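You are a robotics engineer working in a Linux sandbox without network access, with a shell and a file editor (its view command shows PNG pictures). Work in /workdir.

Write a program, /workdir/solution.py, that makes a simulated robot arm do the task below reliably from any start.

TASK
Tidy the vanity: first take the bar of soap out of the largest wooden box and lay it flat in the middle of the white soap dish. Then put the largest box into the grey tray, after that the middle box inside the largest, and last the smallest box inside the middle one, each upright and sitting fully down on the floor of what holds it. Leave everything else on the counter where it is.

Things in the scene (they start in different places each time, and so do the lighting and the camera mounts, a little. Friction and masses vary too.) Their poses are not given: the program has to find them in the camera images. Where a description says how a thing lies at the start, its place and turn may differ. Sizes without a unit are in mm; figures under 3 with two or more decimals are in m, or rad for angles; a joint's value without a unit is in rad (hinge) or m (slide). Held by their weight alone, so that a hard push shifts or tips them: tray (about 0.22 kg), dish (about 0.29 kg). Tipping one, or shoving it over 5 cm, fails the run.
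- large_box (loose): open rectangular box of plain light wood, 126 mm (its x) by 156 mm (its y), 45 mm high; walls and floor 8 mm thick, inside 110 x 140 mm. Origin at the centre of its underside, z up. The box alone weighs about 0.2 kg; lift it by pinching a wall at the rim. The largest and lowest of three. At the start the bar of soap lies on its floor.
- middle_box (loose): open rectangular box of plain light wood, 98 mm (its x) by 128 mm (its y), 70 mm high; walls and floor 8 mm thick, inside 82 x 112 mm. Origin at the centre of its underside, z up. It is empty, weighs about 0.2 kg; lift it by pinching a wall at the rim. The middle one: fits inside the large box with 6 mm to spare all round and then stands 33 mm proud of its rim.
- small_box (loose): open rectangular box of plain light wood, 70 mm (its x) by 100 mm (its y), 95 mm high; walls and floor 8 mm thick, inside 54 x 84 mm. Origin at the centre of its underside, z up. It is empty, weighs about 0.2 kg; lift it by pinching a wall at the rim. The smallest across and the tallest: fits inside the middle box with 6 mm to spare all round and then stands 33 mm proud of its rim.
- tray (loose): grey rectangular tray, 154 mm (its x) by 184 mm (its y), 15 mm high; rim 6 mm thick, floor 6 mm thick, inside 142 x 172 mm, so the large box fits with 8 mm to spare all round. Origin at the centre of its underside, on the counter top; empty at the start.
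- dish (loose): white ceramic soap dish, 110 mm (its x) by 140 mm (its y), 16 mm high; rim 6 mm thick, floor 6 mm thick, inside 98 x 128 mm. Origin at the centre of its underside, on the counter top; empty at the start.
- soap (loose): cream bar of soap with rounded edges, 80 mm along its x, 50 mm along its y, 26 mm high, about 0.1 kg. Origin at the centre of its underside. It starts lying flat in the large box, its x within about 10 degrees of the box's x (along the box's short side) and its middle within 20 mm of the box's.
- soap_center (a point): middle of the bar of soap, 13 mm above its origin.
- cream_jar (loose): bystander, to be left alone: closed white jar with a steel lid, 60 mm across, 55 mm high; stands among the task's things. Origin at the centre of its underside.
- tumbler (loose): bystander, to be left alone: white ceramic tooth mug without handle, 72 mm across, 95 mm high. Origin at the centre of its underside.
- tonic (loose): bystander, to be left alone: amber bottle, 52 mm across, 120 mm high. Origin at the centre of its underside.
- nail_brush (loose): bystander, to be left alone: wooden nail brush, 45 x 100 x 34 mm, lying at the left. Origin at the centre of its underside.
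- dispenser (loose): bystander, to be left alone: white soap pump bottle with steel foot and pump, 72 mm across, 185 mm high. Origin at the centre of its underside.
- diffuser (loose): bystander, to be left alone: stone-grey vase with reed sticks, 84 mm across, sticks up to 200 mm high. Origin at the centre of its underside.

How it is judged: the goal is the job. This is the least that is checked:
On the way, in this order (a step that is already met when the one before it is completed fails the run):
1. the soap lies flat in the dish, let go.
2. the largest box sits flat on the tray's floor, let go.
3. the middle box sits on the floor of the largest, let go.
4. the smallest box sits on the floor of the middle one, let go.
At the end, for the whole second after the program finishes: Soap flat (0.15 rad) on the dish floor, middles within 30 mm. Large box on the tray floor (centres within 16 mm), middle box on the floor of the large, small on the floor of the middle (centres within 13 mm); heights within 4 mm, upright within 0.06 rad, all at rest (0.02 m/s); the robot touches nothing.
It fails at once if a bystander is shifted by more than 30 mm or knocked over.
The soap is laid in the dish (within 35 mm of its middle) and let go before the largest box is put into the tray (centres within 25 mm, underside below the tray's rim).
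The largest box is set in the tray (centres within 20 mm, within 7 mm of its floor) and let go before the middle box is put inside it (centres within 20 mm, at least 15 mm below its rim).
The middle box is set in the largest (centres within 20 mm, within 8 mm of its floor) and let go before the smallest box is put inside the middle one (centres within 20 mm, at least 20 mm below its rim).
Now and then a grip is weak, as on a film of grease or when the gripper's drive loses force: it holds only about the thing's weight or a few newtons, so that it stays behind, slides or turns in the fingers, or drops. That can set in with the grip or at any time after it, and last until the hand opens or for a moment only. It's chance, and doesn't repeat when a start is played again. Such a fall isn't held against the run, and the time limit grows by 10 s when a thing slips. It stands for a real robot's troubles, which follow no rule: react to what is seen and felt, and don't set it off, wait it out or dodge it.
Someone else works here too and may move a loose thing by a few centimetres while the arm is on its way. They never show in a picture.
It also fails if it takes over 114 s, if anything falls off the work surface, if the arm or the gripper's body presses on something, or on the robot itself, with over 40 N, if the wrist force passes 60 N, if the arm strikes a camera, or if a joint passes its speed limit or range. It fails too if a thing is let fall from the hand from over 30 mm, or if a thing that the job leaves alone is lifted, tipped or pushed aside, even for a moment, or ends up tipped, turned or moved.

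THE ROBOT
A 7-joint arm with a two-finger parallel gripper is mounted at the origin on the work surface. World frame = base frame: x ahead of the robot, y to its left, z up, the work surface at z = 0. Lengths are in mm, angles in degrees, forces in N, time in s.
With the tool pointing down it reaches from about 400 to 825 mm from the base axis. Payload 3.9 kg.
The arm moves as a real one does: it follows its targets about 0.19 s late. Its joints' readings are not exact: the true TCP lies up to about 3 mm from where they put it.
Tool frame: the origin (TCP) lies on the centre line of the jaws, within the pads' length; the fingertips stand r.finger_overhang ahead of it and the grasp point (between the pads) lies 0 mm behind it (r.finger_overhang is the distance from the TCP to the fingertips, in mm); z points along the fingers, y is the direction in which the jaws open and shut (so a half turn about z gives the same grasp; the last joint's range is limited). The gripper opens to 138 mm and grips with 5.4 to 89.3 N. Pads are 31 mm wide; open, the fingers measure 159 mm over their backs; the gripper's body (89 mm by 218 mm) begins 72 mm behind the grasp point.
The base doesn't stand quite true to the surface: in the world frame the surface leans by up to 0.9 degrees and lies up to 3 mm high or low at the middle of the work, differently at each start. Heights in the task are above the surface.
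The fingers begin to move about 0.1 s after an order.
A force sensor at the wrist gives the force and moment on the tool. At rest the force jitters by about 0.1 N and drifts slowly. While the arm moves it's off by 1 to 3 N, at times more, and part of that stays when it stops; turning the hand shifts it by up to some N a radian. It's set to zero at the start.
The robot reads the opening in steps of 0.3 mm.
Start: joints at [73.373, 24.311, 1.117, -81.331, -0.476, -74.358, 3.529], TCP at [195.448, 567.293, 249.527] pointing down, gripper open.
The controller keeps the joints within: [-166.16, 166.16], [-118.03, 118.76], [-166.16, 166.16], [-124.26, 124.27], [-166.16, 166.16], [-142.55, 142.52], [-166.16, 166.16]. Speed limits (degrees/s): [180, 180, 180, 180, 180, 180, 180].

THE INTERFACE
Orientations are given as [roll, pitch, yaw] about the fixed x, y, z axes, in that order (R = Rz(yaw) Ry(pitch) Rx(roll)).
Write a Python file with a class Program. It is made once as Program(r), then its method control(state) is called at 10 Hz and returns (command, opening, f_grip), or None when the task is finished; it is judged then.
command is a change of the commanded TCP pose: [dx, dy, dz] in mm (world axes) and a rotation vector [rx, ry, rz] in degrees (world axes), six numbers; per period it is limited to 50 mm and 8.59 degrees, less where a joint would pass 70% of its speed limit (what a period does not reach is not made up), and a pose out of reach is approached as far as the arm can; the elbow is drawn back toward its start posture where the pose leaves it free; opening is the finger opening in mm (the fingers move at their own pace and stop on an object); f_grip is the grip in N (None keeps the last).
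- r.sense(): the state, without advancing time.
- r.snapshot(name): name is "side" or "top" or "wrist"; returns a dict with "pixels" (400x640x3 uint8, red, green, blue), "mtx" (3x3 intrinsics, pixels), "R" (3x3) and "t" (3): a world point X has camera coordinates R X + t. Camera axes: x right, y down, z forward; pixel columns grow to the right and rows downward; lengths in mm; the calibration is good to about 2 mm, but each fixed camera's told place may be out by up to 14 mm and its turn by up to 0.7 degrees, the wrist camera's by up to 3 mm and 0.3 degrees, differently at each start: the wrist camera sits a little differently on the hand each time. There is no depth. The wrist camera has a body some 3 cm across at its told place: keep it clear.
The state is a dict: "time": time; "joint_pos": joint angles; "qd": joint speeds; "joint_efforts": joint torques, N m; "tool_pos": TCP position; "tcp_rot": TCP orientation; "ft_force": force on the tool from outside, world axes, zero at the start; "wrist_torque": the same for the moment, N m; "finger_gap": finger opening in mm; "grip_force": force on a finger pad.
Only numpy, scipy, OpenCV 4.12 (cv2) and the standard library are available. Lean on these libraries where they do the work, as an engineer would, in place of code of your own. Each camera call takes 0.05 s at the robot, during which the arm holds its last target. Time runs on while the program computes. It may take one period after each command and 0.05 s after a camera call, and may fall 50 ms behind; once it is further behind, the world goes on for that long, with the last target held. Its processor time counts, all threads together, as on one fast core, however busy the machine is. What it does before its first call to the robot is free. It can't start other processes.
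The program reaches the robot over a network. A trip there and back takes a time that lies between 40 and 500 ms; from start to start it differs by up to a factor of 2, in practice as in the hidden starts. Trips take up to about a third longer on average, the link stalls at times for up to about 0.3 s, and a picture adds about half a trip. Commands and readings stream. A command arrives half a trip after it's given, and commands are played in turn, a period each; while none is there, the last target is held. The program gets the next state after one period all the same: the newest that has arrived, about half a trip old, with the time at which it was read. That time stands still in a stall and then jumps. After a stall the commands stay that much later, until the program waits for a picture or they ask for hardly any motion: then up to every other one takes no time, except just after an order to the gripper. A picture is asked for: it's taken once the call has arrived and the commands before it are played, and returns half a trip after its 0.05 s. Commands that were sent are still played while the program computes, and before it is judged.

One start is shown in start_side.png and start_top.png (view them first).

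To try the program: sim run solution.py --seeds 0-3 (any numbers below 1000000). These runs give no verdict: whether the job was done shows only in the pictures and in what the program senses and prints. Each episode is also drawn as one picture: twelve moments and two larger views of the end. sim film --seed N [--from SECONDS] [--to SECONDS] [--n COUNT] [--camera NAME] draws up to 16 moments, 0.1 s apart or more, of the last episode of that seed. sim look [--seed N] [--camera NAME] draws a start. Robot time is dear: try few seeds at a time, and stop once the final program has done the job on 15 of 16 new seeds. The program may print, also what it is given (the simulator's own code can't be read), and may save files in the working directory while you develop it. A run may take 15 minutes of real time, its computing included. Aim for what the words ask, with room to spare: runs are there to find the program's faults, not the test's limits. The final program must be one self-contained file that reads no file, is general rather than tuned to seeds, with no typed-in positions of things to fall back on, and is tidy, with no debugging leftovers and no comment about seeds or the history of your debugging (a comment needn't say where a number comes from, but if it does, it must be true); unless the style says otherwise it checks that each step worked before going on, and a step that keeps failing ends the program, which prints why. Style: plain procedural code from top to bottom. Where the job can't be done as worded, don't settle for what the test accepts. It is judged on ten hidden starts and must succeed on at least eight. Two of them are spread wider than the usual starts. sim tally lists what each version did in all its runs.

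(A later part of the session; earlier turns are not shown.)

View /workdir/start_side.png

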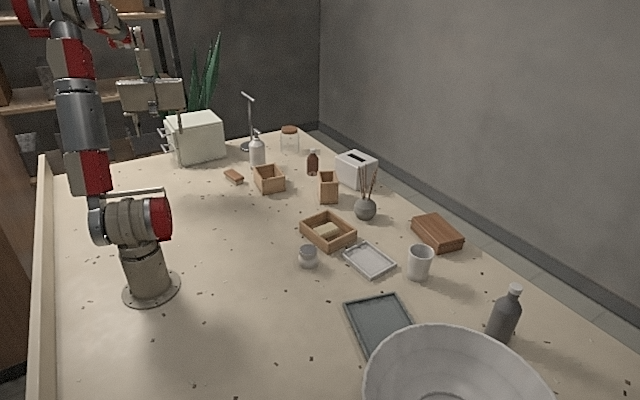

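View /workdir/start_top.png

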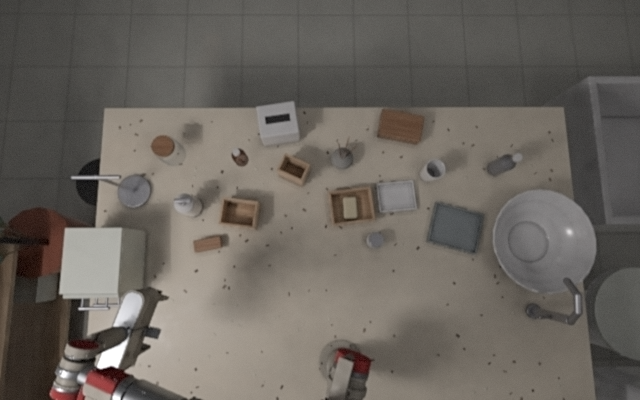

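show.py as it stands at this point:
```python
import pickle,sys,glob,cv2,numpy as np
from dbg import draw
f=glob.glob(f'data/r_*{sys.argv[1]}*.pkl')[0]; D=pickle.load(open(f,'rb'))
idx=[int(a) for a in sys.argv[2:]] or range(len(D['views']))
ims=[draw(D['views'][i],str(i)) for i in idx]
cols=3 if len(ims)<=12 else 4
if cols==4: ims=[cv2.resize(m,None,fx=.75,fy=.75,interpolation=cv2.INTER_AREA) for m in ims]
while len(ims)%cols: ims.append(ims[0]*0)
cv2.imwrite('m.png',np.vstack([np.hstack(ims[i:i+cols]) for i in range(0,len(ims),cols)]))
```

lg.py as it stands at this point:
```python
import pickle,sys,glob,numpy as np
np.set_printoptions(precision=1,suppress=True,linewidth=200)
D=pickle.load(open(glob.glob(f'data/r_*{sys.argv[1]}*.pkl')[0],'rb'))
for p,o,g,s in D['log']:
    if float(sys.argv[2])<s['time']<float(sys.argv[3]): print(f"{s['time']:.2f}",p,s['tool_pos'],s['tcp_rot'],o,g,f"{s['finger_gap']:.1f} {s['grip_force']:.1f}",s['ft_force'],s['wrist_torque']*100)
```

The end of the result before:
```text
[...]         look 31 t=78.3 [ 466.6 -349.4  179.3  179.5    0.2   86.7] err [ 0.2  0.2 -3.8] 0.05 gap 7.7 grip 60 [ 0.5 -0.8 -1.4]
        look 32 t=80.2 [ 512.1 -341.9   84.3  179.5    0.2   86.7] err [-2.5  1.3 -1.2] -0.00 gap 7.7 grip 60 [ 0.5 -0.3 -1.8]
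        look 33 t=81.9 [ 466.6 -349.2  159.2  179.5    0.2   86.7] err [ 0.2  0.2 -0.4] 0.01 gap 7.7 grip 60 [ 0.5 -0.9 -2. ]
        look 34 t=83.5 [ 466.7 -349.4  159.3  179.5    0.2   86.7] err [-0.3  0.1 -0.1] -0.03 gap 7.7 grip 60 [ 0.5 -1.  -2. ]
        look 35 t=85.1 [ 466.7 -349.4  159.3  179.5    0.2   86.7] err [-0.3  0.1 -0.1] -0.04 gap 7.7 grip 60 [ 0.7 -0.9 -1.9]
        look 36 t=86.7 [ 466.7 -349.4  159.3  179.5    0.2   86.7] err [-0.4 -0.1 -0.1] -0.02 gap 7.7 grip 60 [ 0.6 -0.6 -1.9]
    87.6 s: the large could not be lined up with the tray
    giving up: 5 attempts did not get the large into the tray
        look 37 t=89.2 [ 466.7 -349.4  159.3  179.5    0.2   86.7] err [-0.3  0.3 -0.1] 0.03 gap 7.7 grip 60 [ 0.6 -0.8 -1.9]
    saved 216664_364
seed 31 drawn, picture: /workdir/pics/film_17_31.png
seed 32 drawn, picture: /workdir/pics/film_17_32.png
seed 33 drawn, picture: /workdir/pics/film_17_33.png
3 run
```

```bash
cd /workdir; sed -n '/^seed 33/,$p' o.txt | sed -n '/look 9 /,/look 16/p' | cut -c1-160; sed -n '/^seed 31/,/^seed 32/p' o.txt | sed -n '/look 24 /,/look 28/p' | cut -c1-160; python3 show.py 216664 9 10 11 12 14 15;  python3 lg.py 216359 8.8 11.4 | cut -c1-150; python3 lg.py 216361_821 28.5 31 | cut -c1-150
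```

View /workdir/m.png

```text
        look 9 t=30.2 [ 511.3 -343.6  110.4  179.6   -0.2   86. ] err [-0.1  0.8  0.2] 0.10 gap 8.3 grip 5 [ 0.6 -0.7 -2.3]
          held large: share 0.86 str 1.73 spill 0 [-0.2  0.2 -2.5] tilt 0.2
          tray: score 0.58 share 0.94 str 2.44 [ 493.5 -319.9   -1.2] yaw -3.6 tilt 0.3 moved [-0.5  2.4 -1.2] 0.4
        look 10 t=32.2 [ 553.2 -324.4   69.7  179.6   -0.    86.4] err [ 1.3 -0.   1. ] 0.06 gap 10.6 grip 5 [ 0.7 -0.7 -1.6]
          held large: share 0.17 str 0.47 spill 21 [-1.1 -0.1 -0.2] tilt 0.1
          REFIT large: share 0.48 str 1.17 spill 20 [ 7.4 -5.4 -8.7] [-8.1 -2.8  0.2]
    32.2 s: the large has turned in the fingers
        look 11 t=39.6 [ 351.7 -299.3  150.   180.     0.    86.4] err [-0.6  0.8 -1.2] -0.14 gap 24.0 grip 0 [-0.2 -0.3 -0.4]
            cand 0.84 2.32 [ 293.3 -270.9    7.7] -3.8 0.4
            cand 0.81 2.50 [ 292.7 -271.     6.9] -3.7 1.2
            cand 0.85 2.11 [ 293.  -271.     7.4] -3.7 0.8
            cand 0.81 2.47 [ 292.7 -271.     7. ] -3.7 1.1
            cand 0.81 2.49 [ 292.7 -271.     7. ] -3.7 1.1
            cand 0.82 2.48 [ 292.7 -271.     6.9] -3.7 1.1
          rediscovered [ 292.7 -271.     6.9] -3.7 1.2 None
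          seated large: [-203.5   36.2    8.1] yaw -0.1
          grasp cost 0.1 [ 351.5 -274.8   40.9  180.     0.    86.3] crowding 0.0 awk 0.0
        look 12 t=41.4 [ 349.9 -299.8  150.   180.     0.    86.3] err [ 1.3 -0.8  1. ] 0.04 gap 28.2 grip 0 [ 0.7 -0.4 -0.2]
          large: score 0.76 share 0.85 str 2.54 [ 292.9 -270.8    6.9] yaw -3.8 tilt 1.0 moved [0.3 0.2 0. ] -0.0
          tray: score -0.14 share 0.09 str -0.46 [ 456.7 -352.5    0.4] yaw 24.1 tilt 0.0 moved [-36.8 -32.6   1.6] 27.7
          grasp cost 0.1 [ 351.8 -274.6   40.9  180.     0.    86.2] crowding 0.0 awk 0.0
        look 13 t=45.3 [ 351.8 -274.6   70.1  180.     0.    86.2] err [-0.4  0.6 -5.2] -0.07 gap 7.7 grip 60 [ 0.9 -0.9 -1.7]
          held large: share 0.89 str 1.95 spill 0 [-0.8  0.6 -0.3] tilt 0.7
        look 14 t=47.4 [ 510.7 -341.4   83.5  179.1   -0.6   86.4] err [-0.4  0.3 -0.1] -0.01 gap 7.7 grip 60 [ 0.6 -0.4 -2.4]
          held large: share 0.92 str 1.46 spill 0 [-0.3 -0.1 -0.3] tilt 0.4
          tray: score 0.00 share 0.00 str -0.70 [ 494.1 -320.    -1. ] yaw -3.6 tilt 0.3 moved [ 0.6 -0.   0.2] 0.0
        look 15 t=49.1 [ 466.4 -349.1  159.1  179.4   -0.4   86.5] err [-0.1 -0.2 -0.3] -0.04 gap 7.7 grip 60 [ 0.9 -0.3 -1.9]
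          held large: share 0.88 str 1.78 spill 0 [-0.1  0.1 -0.2] tilt 0.0
          tray: score -0.11 share 0.00 str -0.60 [ 458.6 -375.9    0.5] yaw 4.1 tilt 0.0 moved [-34.9 -55.9   1.6] 7.8
        look 16 t=50.7 [ 466.6 -349.2  159.3  179.5   -0.3   86.7] err [-0.4  0.4 -0.3] -0.01 gap 7.7 grip 60 [ 0.8 -0.8 -1.8]
        look 24 t=88.2 [581.2 339.2 185.1 180.    0.   12.8] err [  0.6  -0.7 -10.7] -0.08 gap 7.7 grip 60 [ 0.1 -0.6 -1. ]
          held small: share 0.93 str 1.13 spill 0 [ 0.9 -2.   0.2] tilt 0.8
    INJECT small 89.9
        look 25 t=91.0 [ 559.5 -102.8  199.8  180.     0.3   13.5] err [-0.7 -0.8  1.7] -0.23 gap 8.0 grip 5 [ 0.1 -0.6 -2.1]
          held small: share 0.88 str 0.88 spill 0 [-0.2  0.  -0.1] tilt 0.6
          large: score 0.49 share 0.94 str 1.94 [578.1 -93.8   4. ] yaw 13.0 tilt 0.5 moved [-0.  -0.5  0.1] 0.0
          middle: score 0.00 share 0.80 str 1.36 [577.5 -92.8  11.4] yaw 13.3 tilt 0.1 moved [0.3 0.  0.5] -0.3
        look 26 t=93.0 [ 587.9 -135.8  183.2  180.1    0.7   13.4] err [0.2 0.2 0.4] 0.06 gap 8.0 grip 5 [ 0.1 -0.2 -2.2]
          held small: share 0.80 str 0.75 spill 0 [ 0.1  0.  -0.1] tilt 0.0
          large: score 0.52 share 0.45 str 1.28 [580.1 -92.9   3.8] yaw 12.9 tilt 0.5 moved [ 2.   0.8 -0.1] -0.1
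          middle: score 0.00 share 0.52 str 0.69 [582.  -91.3  11.3] yaw 13.2 tilt 0.1 moved [2.6 0.6 0. ] 0.0
        look 27 t=94.6 [ 592.4 -134.4  183.1  180.1    0.7   13.3] err [-0.   0.  -0.1] -0.01 gap 8.0 grip 5 [-0.1 -0.5 -2.3]
          held small: share 0.74 str 0.75 spill 0 [ 0.  0. -0.] tilt 0.0
          large: score 0.50 share 0.68 str 1.20 [584.9 -91.8   3.8] yaw 12.9 tilt 0.4 moved [ 4.9  1.2 -0.1] 0.0
          middle: score 0.00 share 0.87 str 0.97 [584.1 -90.8  11.3] yaw 13.4 tilt 0.2 moved [-2.8 -0.6  0.1] 0.1
    96.1 s: the hand met something on its way
    96.7 s: the grip on the small is weak
        look 28 t=106.1 [ 595.2 -314.7  171.6  180.     0.    13.4] err [ 6.4  0.7 -0.2] 0.14 gap 24.0 grip 0 [-0.3 -0.8 -0.3]
8.93 [660.8 185.   25.9] [660.9 184.9  25.9] [180.   -0.   14.3] 0 60 60.5 0.0 [-0.  -0.1 -0.9] [-1.1  1.4 -0.4]
9.01 [660.8 185.   25.9] [660.9 184.8  25.8] [180.    0.   14.3] 0 60 49.9 59.9 [ 0.   0.1 -0.7] [0.3 2.1 1.3]
9.11 [660.8 185.   26.2] [660.9 184.9  25.8] [180.    0.   14.3] 0 60 49.9 59.9 [-0.4  0.2  1.1] [-5.5  6.9 -0.5]
9.23 [660.8 185.   27.3] [660.9 184.8  25.8] [180.    0.   14.3] 0 60 49.9 59.9 [-0.5  0.   2.6] [-4.8  4.8 -0.4]
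9.32 [660.8 185.   29. ] [660.9 184.9  25.8] [180.    0.   14.3] 0 60 49.9 59.9 [-0.6 -0.   3.8] [-3.2  5.3 -1.2]
9.43 [660.8 185.   29. ] [660.9 184.9  25.4] [180.    0.   14.2] 0 60 49.9 25.3 [-0.6 -0.1  2.3] [-4.7  1.4  0.4]
9.53 [660.8 185.   29. ] [660.4 184.8  24.5] [-180.     0.1   14.3] 0 60 49.9 7.8 [-0.5 -0.6 -0.8] [-4.1  3.5  0.2]
9.63 [660.8 185.   29. ] [660.4 184.9  24.4] [-180.     0.1   14.3] 0 60 49.9 7.6 [-0.5 -0.2 -0.4] [-5.1  6.  -1.6]
9.71 [660.8 185.   29. ] [660.4 184.9  24.4] [-180.     0.1   14.3] 0 60 49.9 7.6 [-0.5 -0.3 -0.1] [-6.3  6.9 -0.9]
9.81 [660.8 185.   27.6] [660.4 184.9  24.3] [-180.     0.1   14.3] 0 60 49.9 7.6 [ 0.2 -0.1 -0.7] [-1.8 -5.1 -0. ]
9.87 [660.8 185.   26.2] [660.1 184.8  24.3] [180.    0.2  14.3] 0 60 49.9 7.6 [ 0.2  0.1 -0.4] [-1.9 -6.5  0.1]
10.04 [660.8 185.   24.8] [659.3 184.6  25.1] [180.    0.3  14.3] 0 60 49.9 60.0 [-0.1  0.4 -1.9] [-0.8  1.  -0.1]
10.12 [660.8 185.   23.9] [659.6 184.7  26.2] [180.    0.2  14.3] 0 60 49.9 60.0 [-0.2  0.2 -1.8] [-2.3  1.6 -0.7]
10.18 [660.8 185.   23.9] [659.8 184.7  26.8] [180.    0.2  14.3] 0 60 49.9 60.0 [-0.2 -0.2 -1.6] [-1.3  1.6  0.3]
10.30 [660.8 185.   23.9] [660.2 184.8  27.8] [180.    0.1  14.3] 0 60 49.9 60.0 [-0.1 -0.7 -1.5] [-2.1  1.8 -0.5]
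10.45 [660.8 185.   23.9] [660.3 184.8  27.7] [180.    0.1  14.3] 0 60 49.9 60.0 [-0.8 -0.5 -1.9] [-3.5  5.6 -0.6]
10.54 [660.8 185.   23.9] [661.3 185.1  27.7] [-180.    -0.1   14.3] 64 60 49.9 60.0 [-0.1 -0.2 -1.4] [-1.5  0.9 -0.6]
10.65 [660.8 185.   23.9] [662.3 185.4  27.6] [-180.    -0.2   14.3] 64 60 49.9 60.0 [ 0.3 -0.  -2.1] [ 0.4 -5.   0.1]
10.75 [660.8 185.   23.9] [661.6 185.2  26.8] [-180.    -0.2   14.3] 64 60 49.9 60.0 [-0.  -0.3 -2.4] [-3.   3.6 -0.6]
10.85 [660.8 185.   23.9] [661.7 185.2  26.7] [-180.    -0.2   14.3] 64 60 49.9 60.0 [ 0.3 -0.2 -1.9] [-2.3  0.7 -0.3]
10.93 [660.8 185.   23.9] [661.6 185.2  26.5] [-180.    -0.2   14.3] 64 60 49.9 60.0 [-0.2 -0.3 -1.7] [-1.9  3.1 -0.2]
11.01 [660.8 185.   24.2] [661.6 185.2  26.5] [-180.    -0.2   14.3] 64 60 54.1 0.0 [ 0.1 -0.2 -0.9] [-1.6  0.7  0.1]
11.08 [660.8 185.   25.3] [661.8 185.2  26.5] [-180.    -0.2   14.3] 64 60 62.1 0.0 [ 0.2 -0.1 -1.1] [-1.5 -0.2 -0.6]
11.24 [660.8 185.   27. ] [661.9 185.2  26.4] [-180.    -0.2   14.3] 64 60 64.0 0.0 [-0.4 -0.2 -0.6] [-2.2  2.4 -0.7]
11.34 [660.8 185.   29.3] [661.6 185.2  25.5] [-180.    -0.2   14.3] 64 60 64.0 0.0 [ 0.5 -0.2 -1. ] [ 0.2 -4.7 -0.3]
28.55 [442.3 332.5  34.7] [442.3 332.5  35.5] [-180.    -0.   -95.9] 0 60 28.2 0.0 [-1.7 -0.8 -0.4] [-3.4 -0.9 -3.4]
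28.64 [442.3 332.5  34.7] [442.3 332.5  35.1] [-180.     0.   -95.9] 0 60 28.2 0.0 [-1.9 -0.7 -0.1] [-2.9 -0.6 -3. ]
28.73 [442.3 332.5  34.7] [442.2 332.5  34.9] [-180.    -0.   -95.9] 0 60 28.2 0.0 [-1.9 -0.8 -0.3] [-2.9  0.  -3.7]
28.78 [442.3 332.5  34.7] [442.2 332.4  34.8] [-180.    -0.   -95.9] 0 60 22.1 0.0 [-1.9 -0.6 -0.3] [-3.1  0.1 -2.9]
28.96 [442.3 332.5  34.7] [442.3 332.6  34.8] [-180.    0.  -96.] 0 60 7.7 60.0 [-2.7 -0.7  2. ] [-15.6 -26.2  -4. ]
29.06 [442.3 332.5  35.1] [442.4 332.6  34.8] [-179.9    0.1  -96. ] 0 60 8.0 25.3 [-2.6 -0.4  1.6] [ -7.6 -17.3  -3.5]
29.16 [442.3 332.5  35.1] [442.4 332.6  34.4] [-179.9    0.1  -96. ] 0 60 8.0 6.6 [-1.9 -0.2  0.5] [-2.5 -7.6 -4. ]
29.26 [442.3 332.5  35.1] [442.3 332.5  34.2] [-179.9    0.1  -96. ] 0 60 8.0 6.5 [-1.9 -0.3  0.7] [-3.4 -8.  -2.9]
29.36 [442.3 332.5  35.1] [442.3 332.6  34.2] [-179.9    0.1  -96. ] 0 60 8.0 6.5 [-1.9 -0.3  0.9] [-3.  -8.4 -4.1]
29.47 [442.3 332.5  35.1] [442.3 332.5  34.1] [-179.9    0.1  -96. ] 0 60 8.0 6.5 [-1.9 -0.2  0.5] [-3.5 -8.  -4. ]
29.57 [442.3 332.5  33.7] [442.3 332.4  34.2] [-179.9    0.1  -95.9] 0 60 8.0 6.5 [-1.2 -0.2 -0.1] [ -0.2 -19.4  -2. ]
29.67 [442.3 332.5  32.7] [441.8 331.8  34.2] [-180.    -0.   -95.7] 0 60 8.0 6.5 [-1.3 -0.5 -0.3] [ -2.7 -18.9  -2.4]
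29.74 [442.3 332.5  32.7] [441.6 331.6  34.2] [180.   -0.  -95.6] 0 60 8.0 6.5 [-0.9 -0.6 -0.3] [ -2.6 -20.7  -2. ]
29.86 [442.3 332.5  32.7] [441.2 331.4  34.3] [179.9  -0.1 -95.6] 0 60 8.0 6.5 [-1.2 -0.7 -0.4] [ -2.7 -19.3  -1.4]
29.96 [442.3 332.5  32.7] [441.1 331.4  34.3] [179.9  -0.1 -95.7] 0 60 8.0 6.5 [-2.1 -1.   0.2] [-5.7 -5.9  0.4]
30.06 [442.3 332.5  32.7] [441.2 331.8  33.8] [179.9  -0.1 -95.7] 24 60 8.0 6.5 [-2.4 -0.5  0.6] [-4.7 -2.7 -2.8]
30.17 [442.3 332.5  32.7] [441.2 331.8  33.1] [179.9  -0.1 -95.8] 24 60 8.0 6.5 [-2.4 -0.4  0.8] [-3.3 -4.9 -0.6]
30.22 [442.3 332.5  32.7] [441.3 331.9  32.9] [179.9  -0.1 -95.8] 24 60 8.0 6.5 [-2.5 -0.8  0.6] [-4.4 -2.4 -2.3]
30.32 [442.3 332.5  32.7] [441.4 331.9  32.7] [179.9  -0.1 -95.9] 24 60 8.0 6.5 [-2.4 -0.5  0.6] [-2.7 -1.3 -1.6]
30.44 [442.3 332.5  32.7] [441.5 332.   32.7] [179.9  -0.1 -95.9] 24 60 8.0 6.5 [-2.6 -0.5  0.6] [-2.1 -0.8 -1.8]
30.55 [442.3 332.5  33.1] [442.  332.   32.7] [179.9  -0.1 -96. ] 24 60 21.1 0.0 [-1.9 -0.3  0.1] [-4.  -1.9 -2.8]
30.64 [442.3 332.5  34.2] [442.1 332.2  32.7] [180.  -0. -96.] 24 60 23.7 0.0 [-1.9 -0.5  0. ] [-3.5 -1.2 -3.4]
30.77 [442.3 332.5  36. ] [442.2 332.3  32.7] [180.  -0. -96.] 24 60 24.0 0.0 [-1.8 -0.6  0.2] [-2.9 -1.3 -2.6]
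30.82 [442.3 332.5  38.5] [442.2 332.3  32.7] [180.   -0.  -95.9] 24 60 24.0 0.0 [-2.  -0.5  0.2] [-2.7 -1.6 -3.6]
30.96 [442.3 332.5  42.3] [442.2 332.4  32.7] [180.   -0.  -95.9] 24 60 24.0 0.0 [-1.8 -0.5  0.3] [-4.2 -1.4 -2.4]
```

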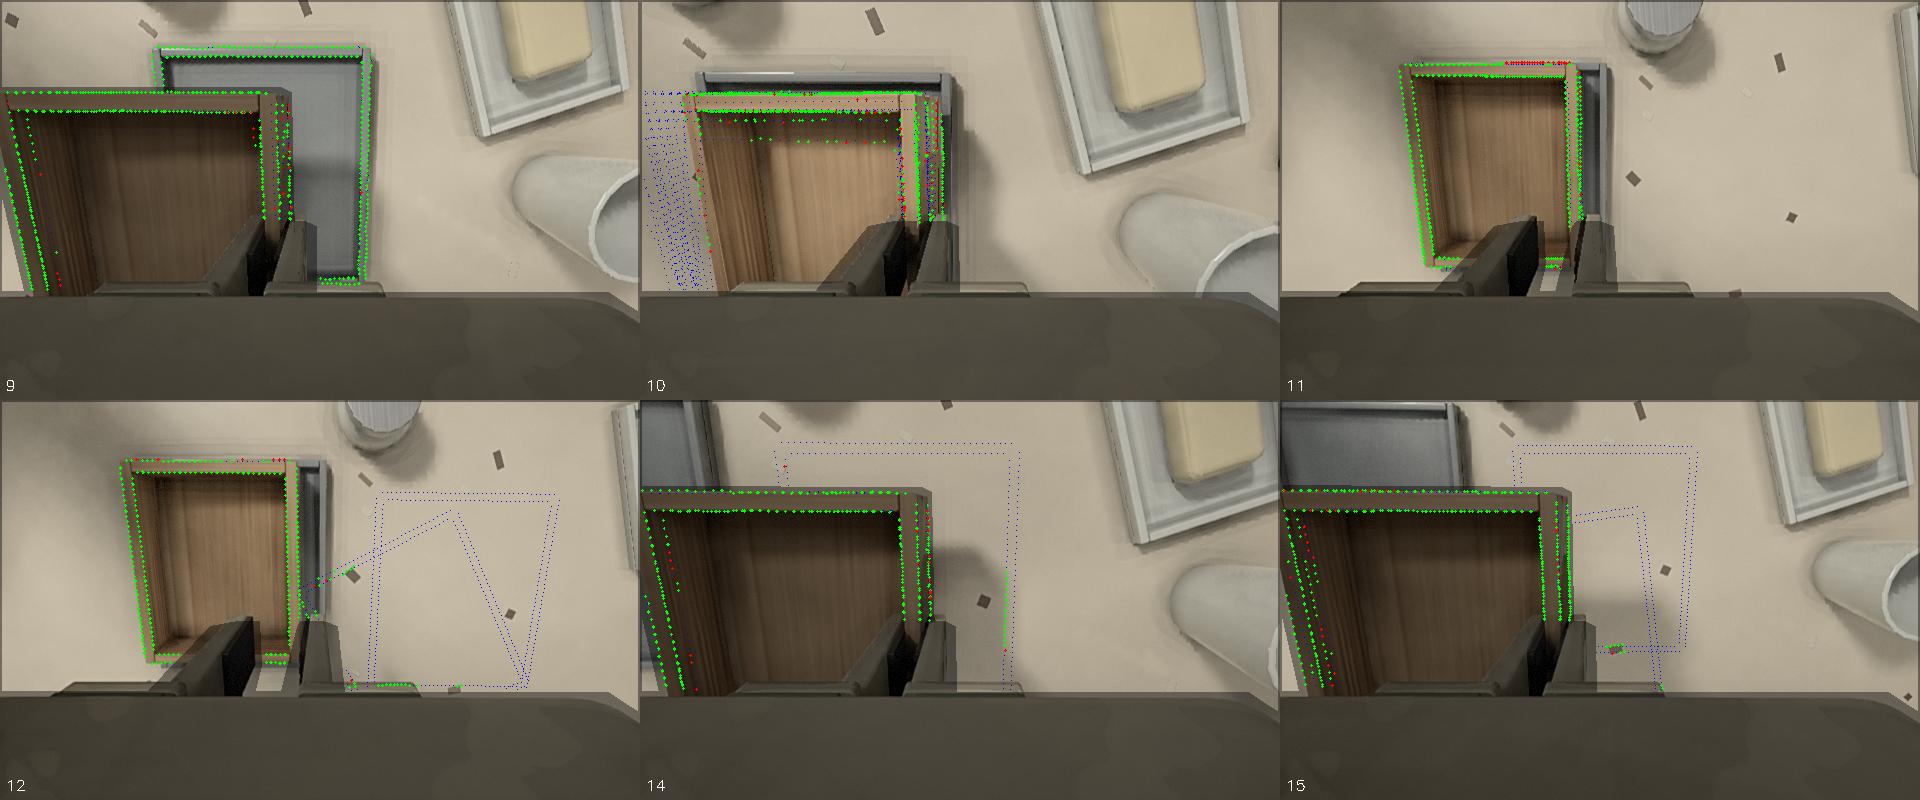

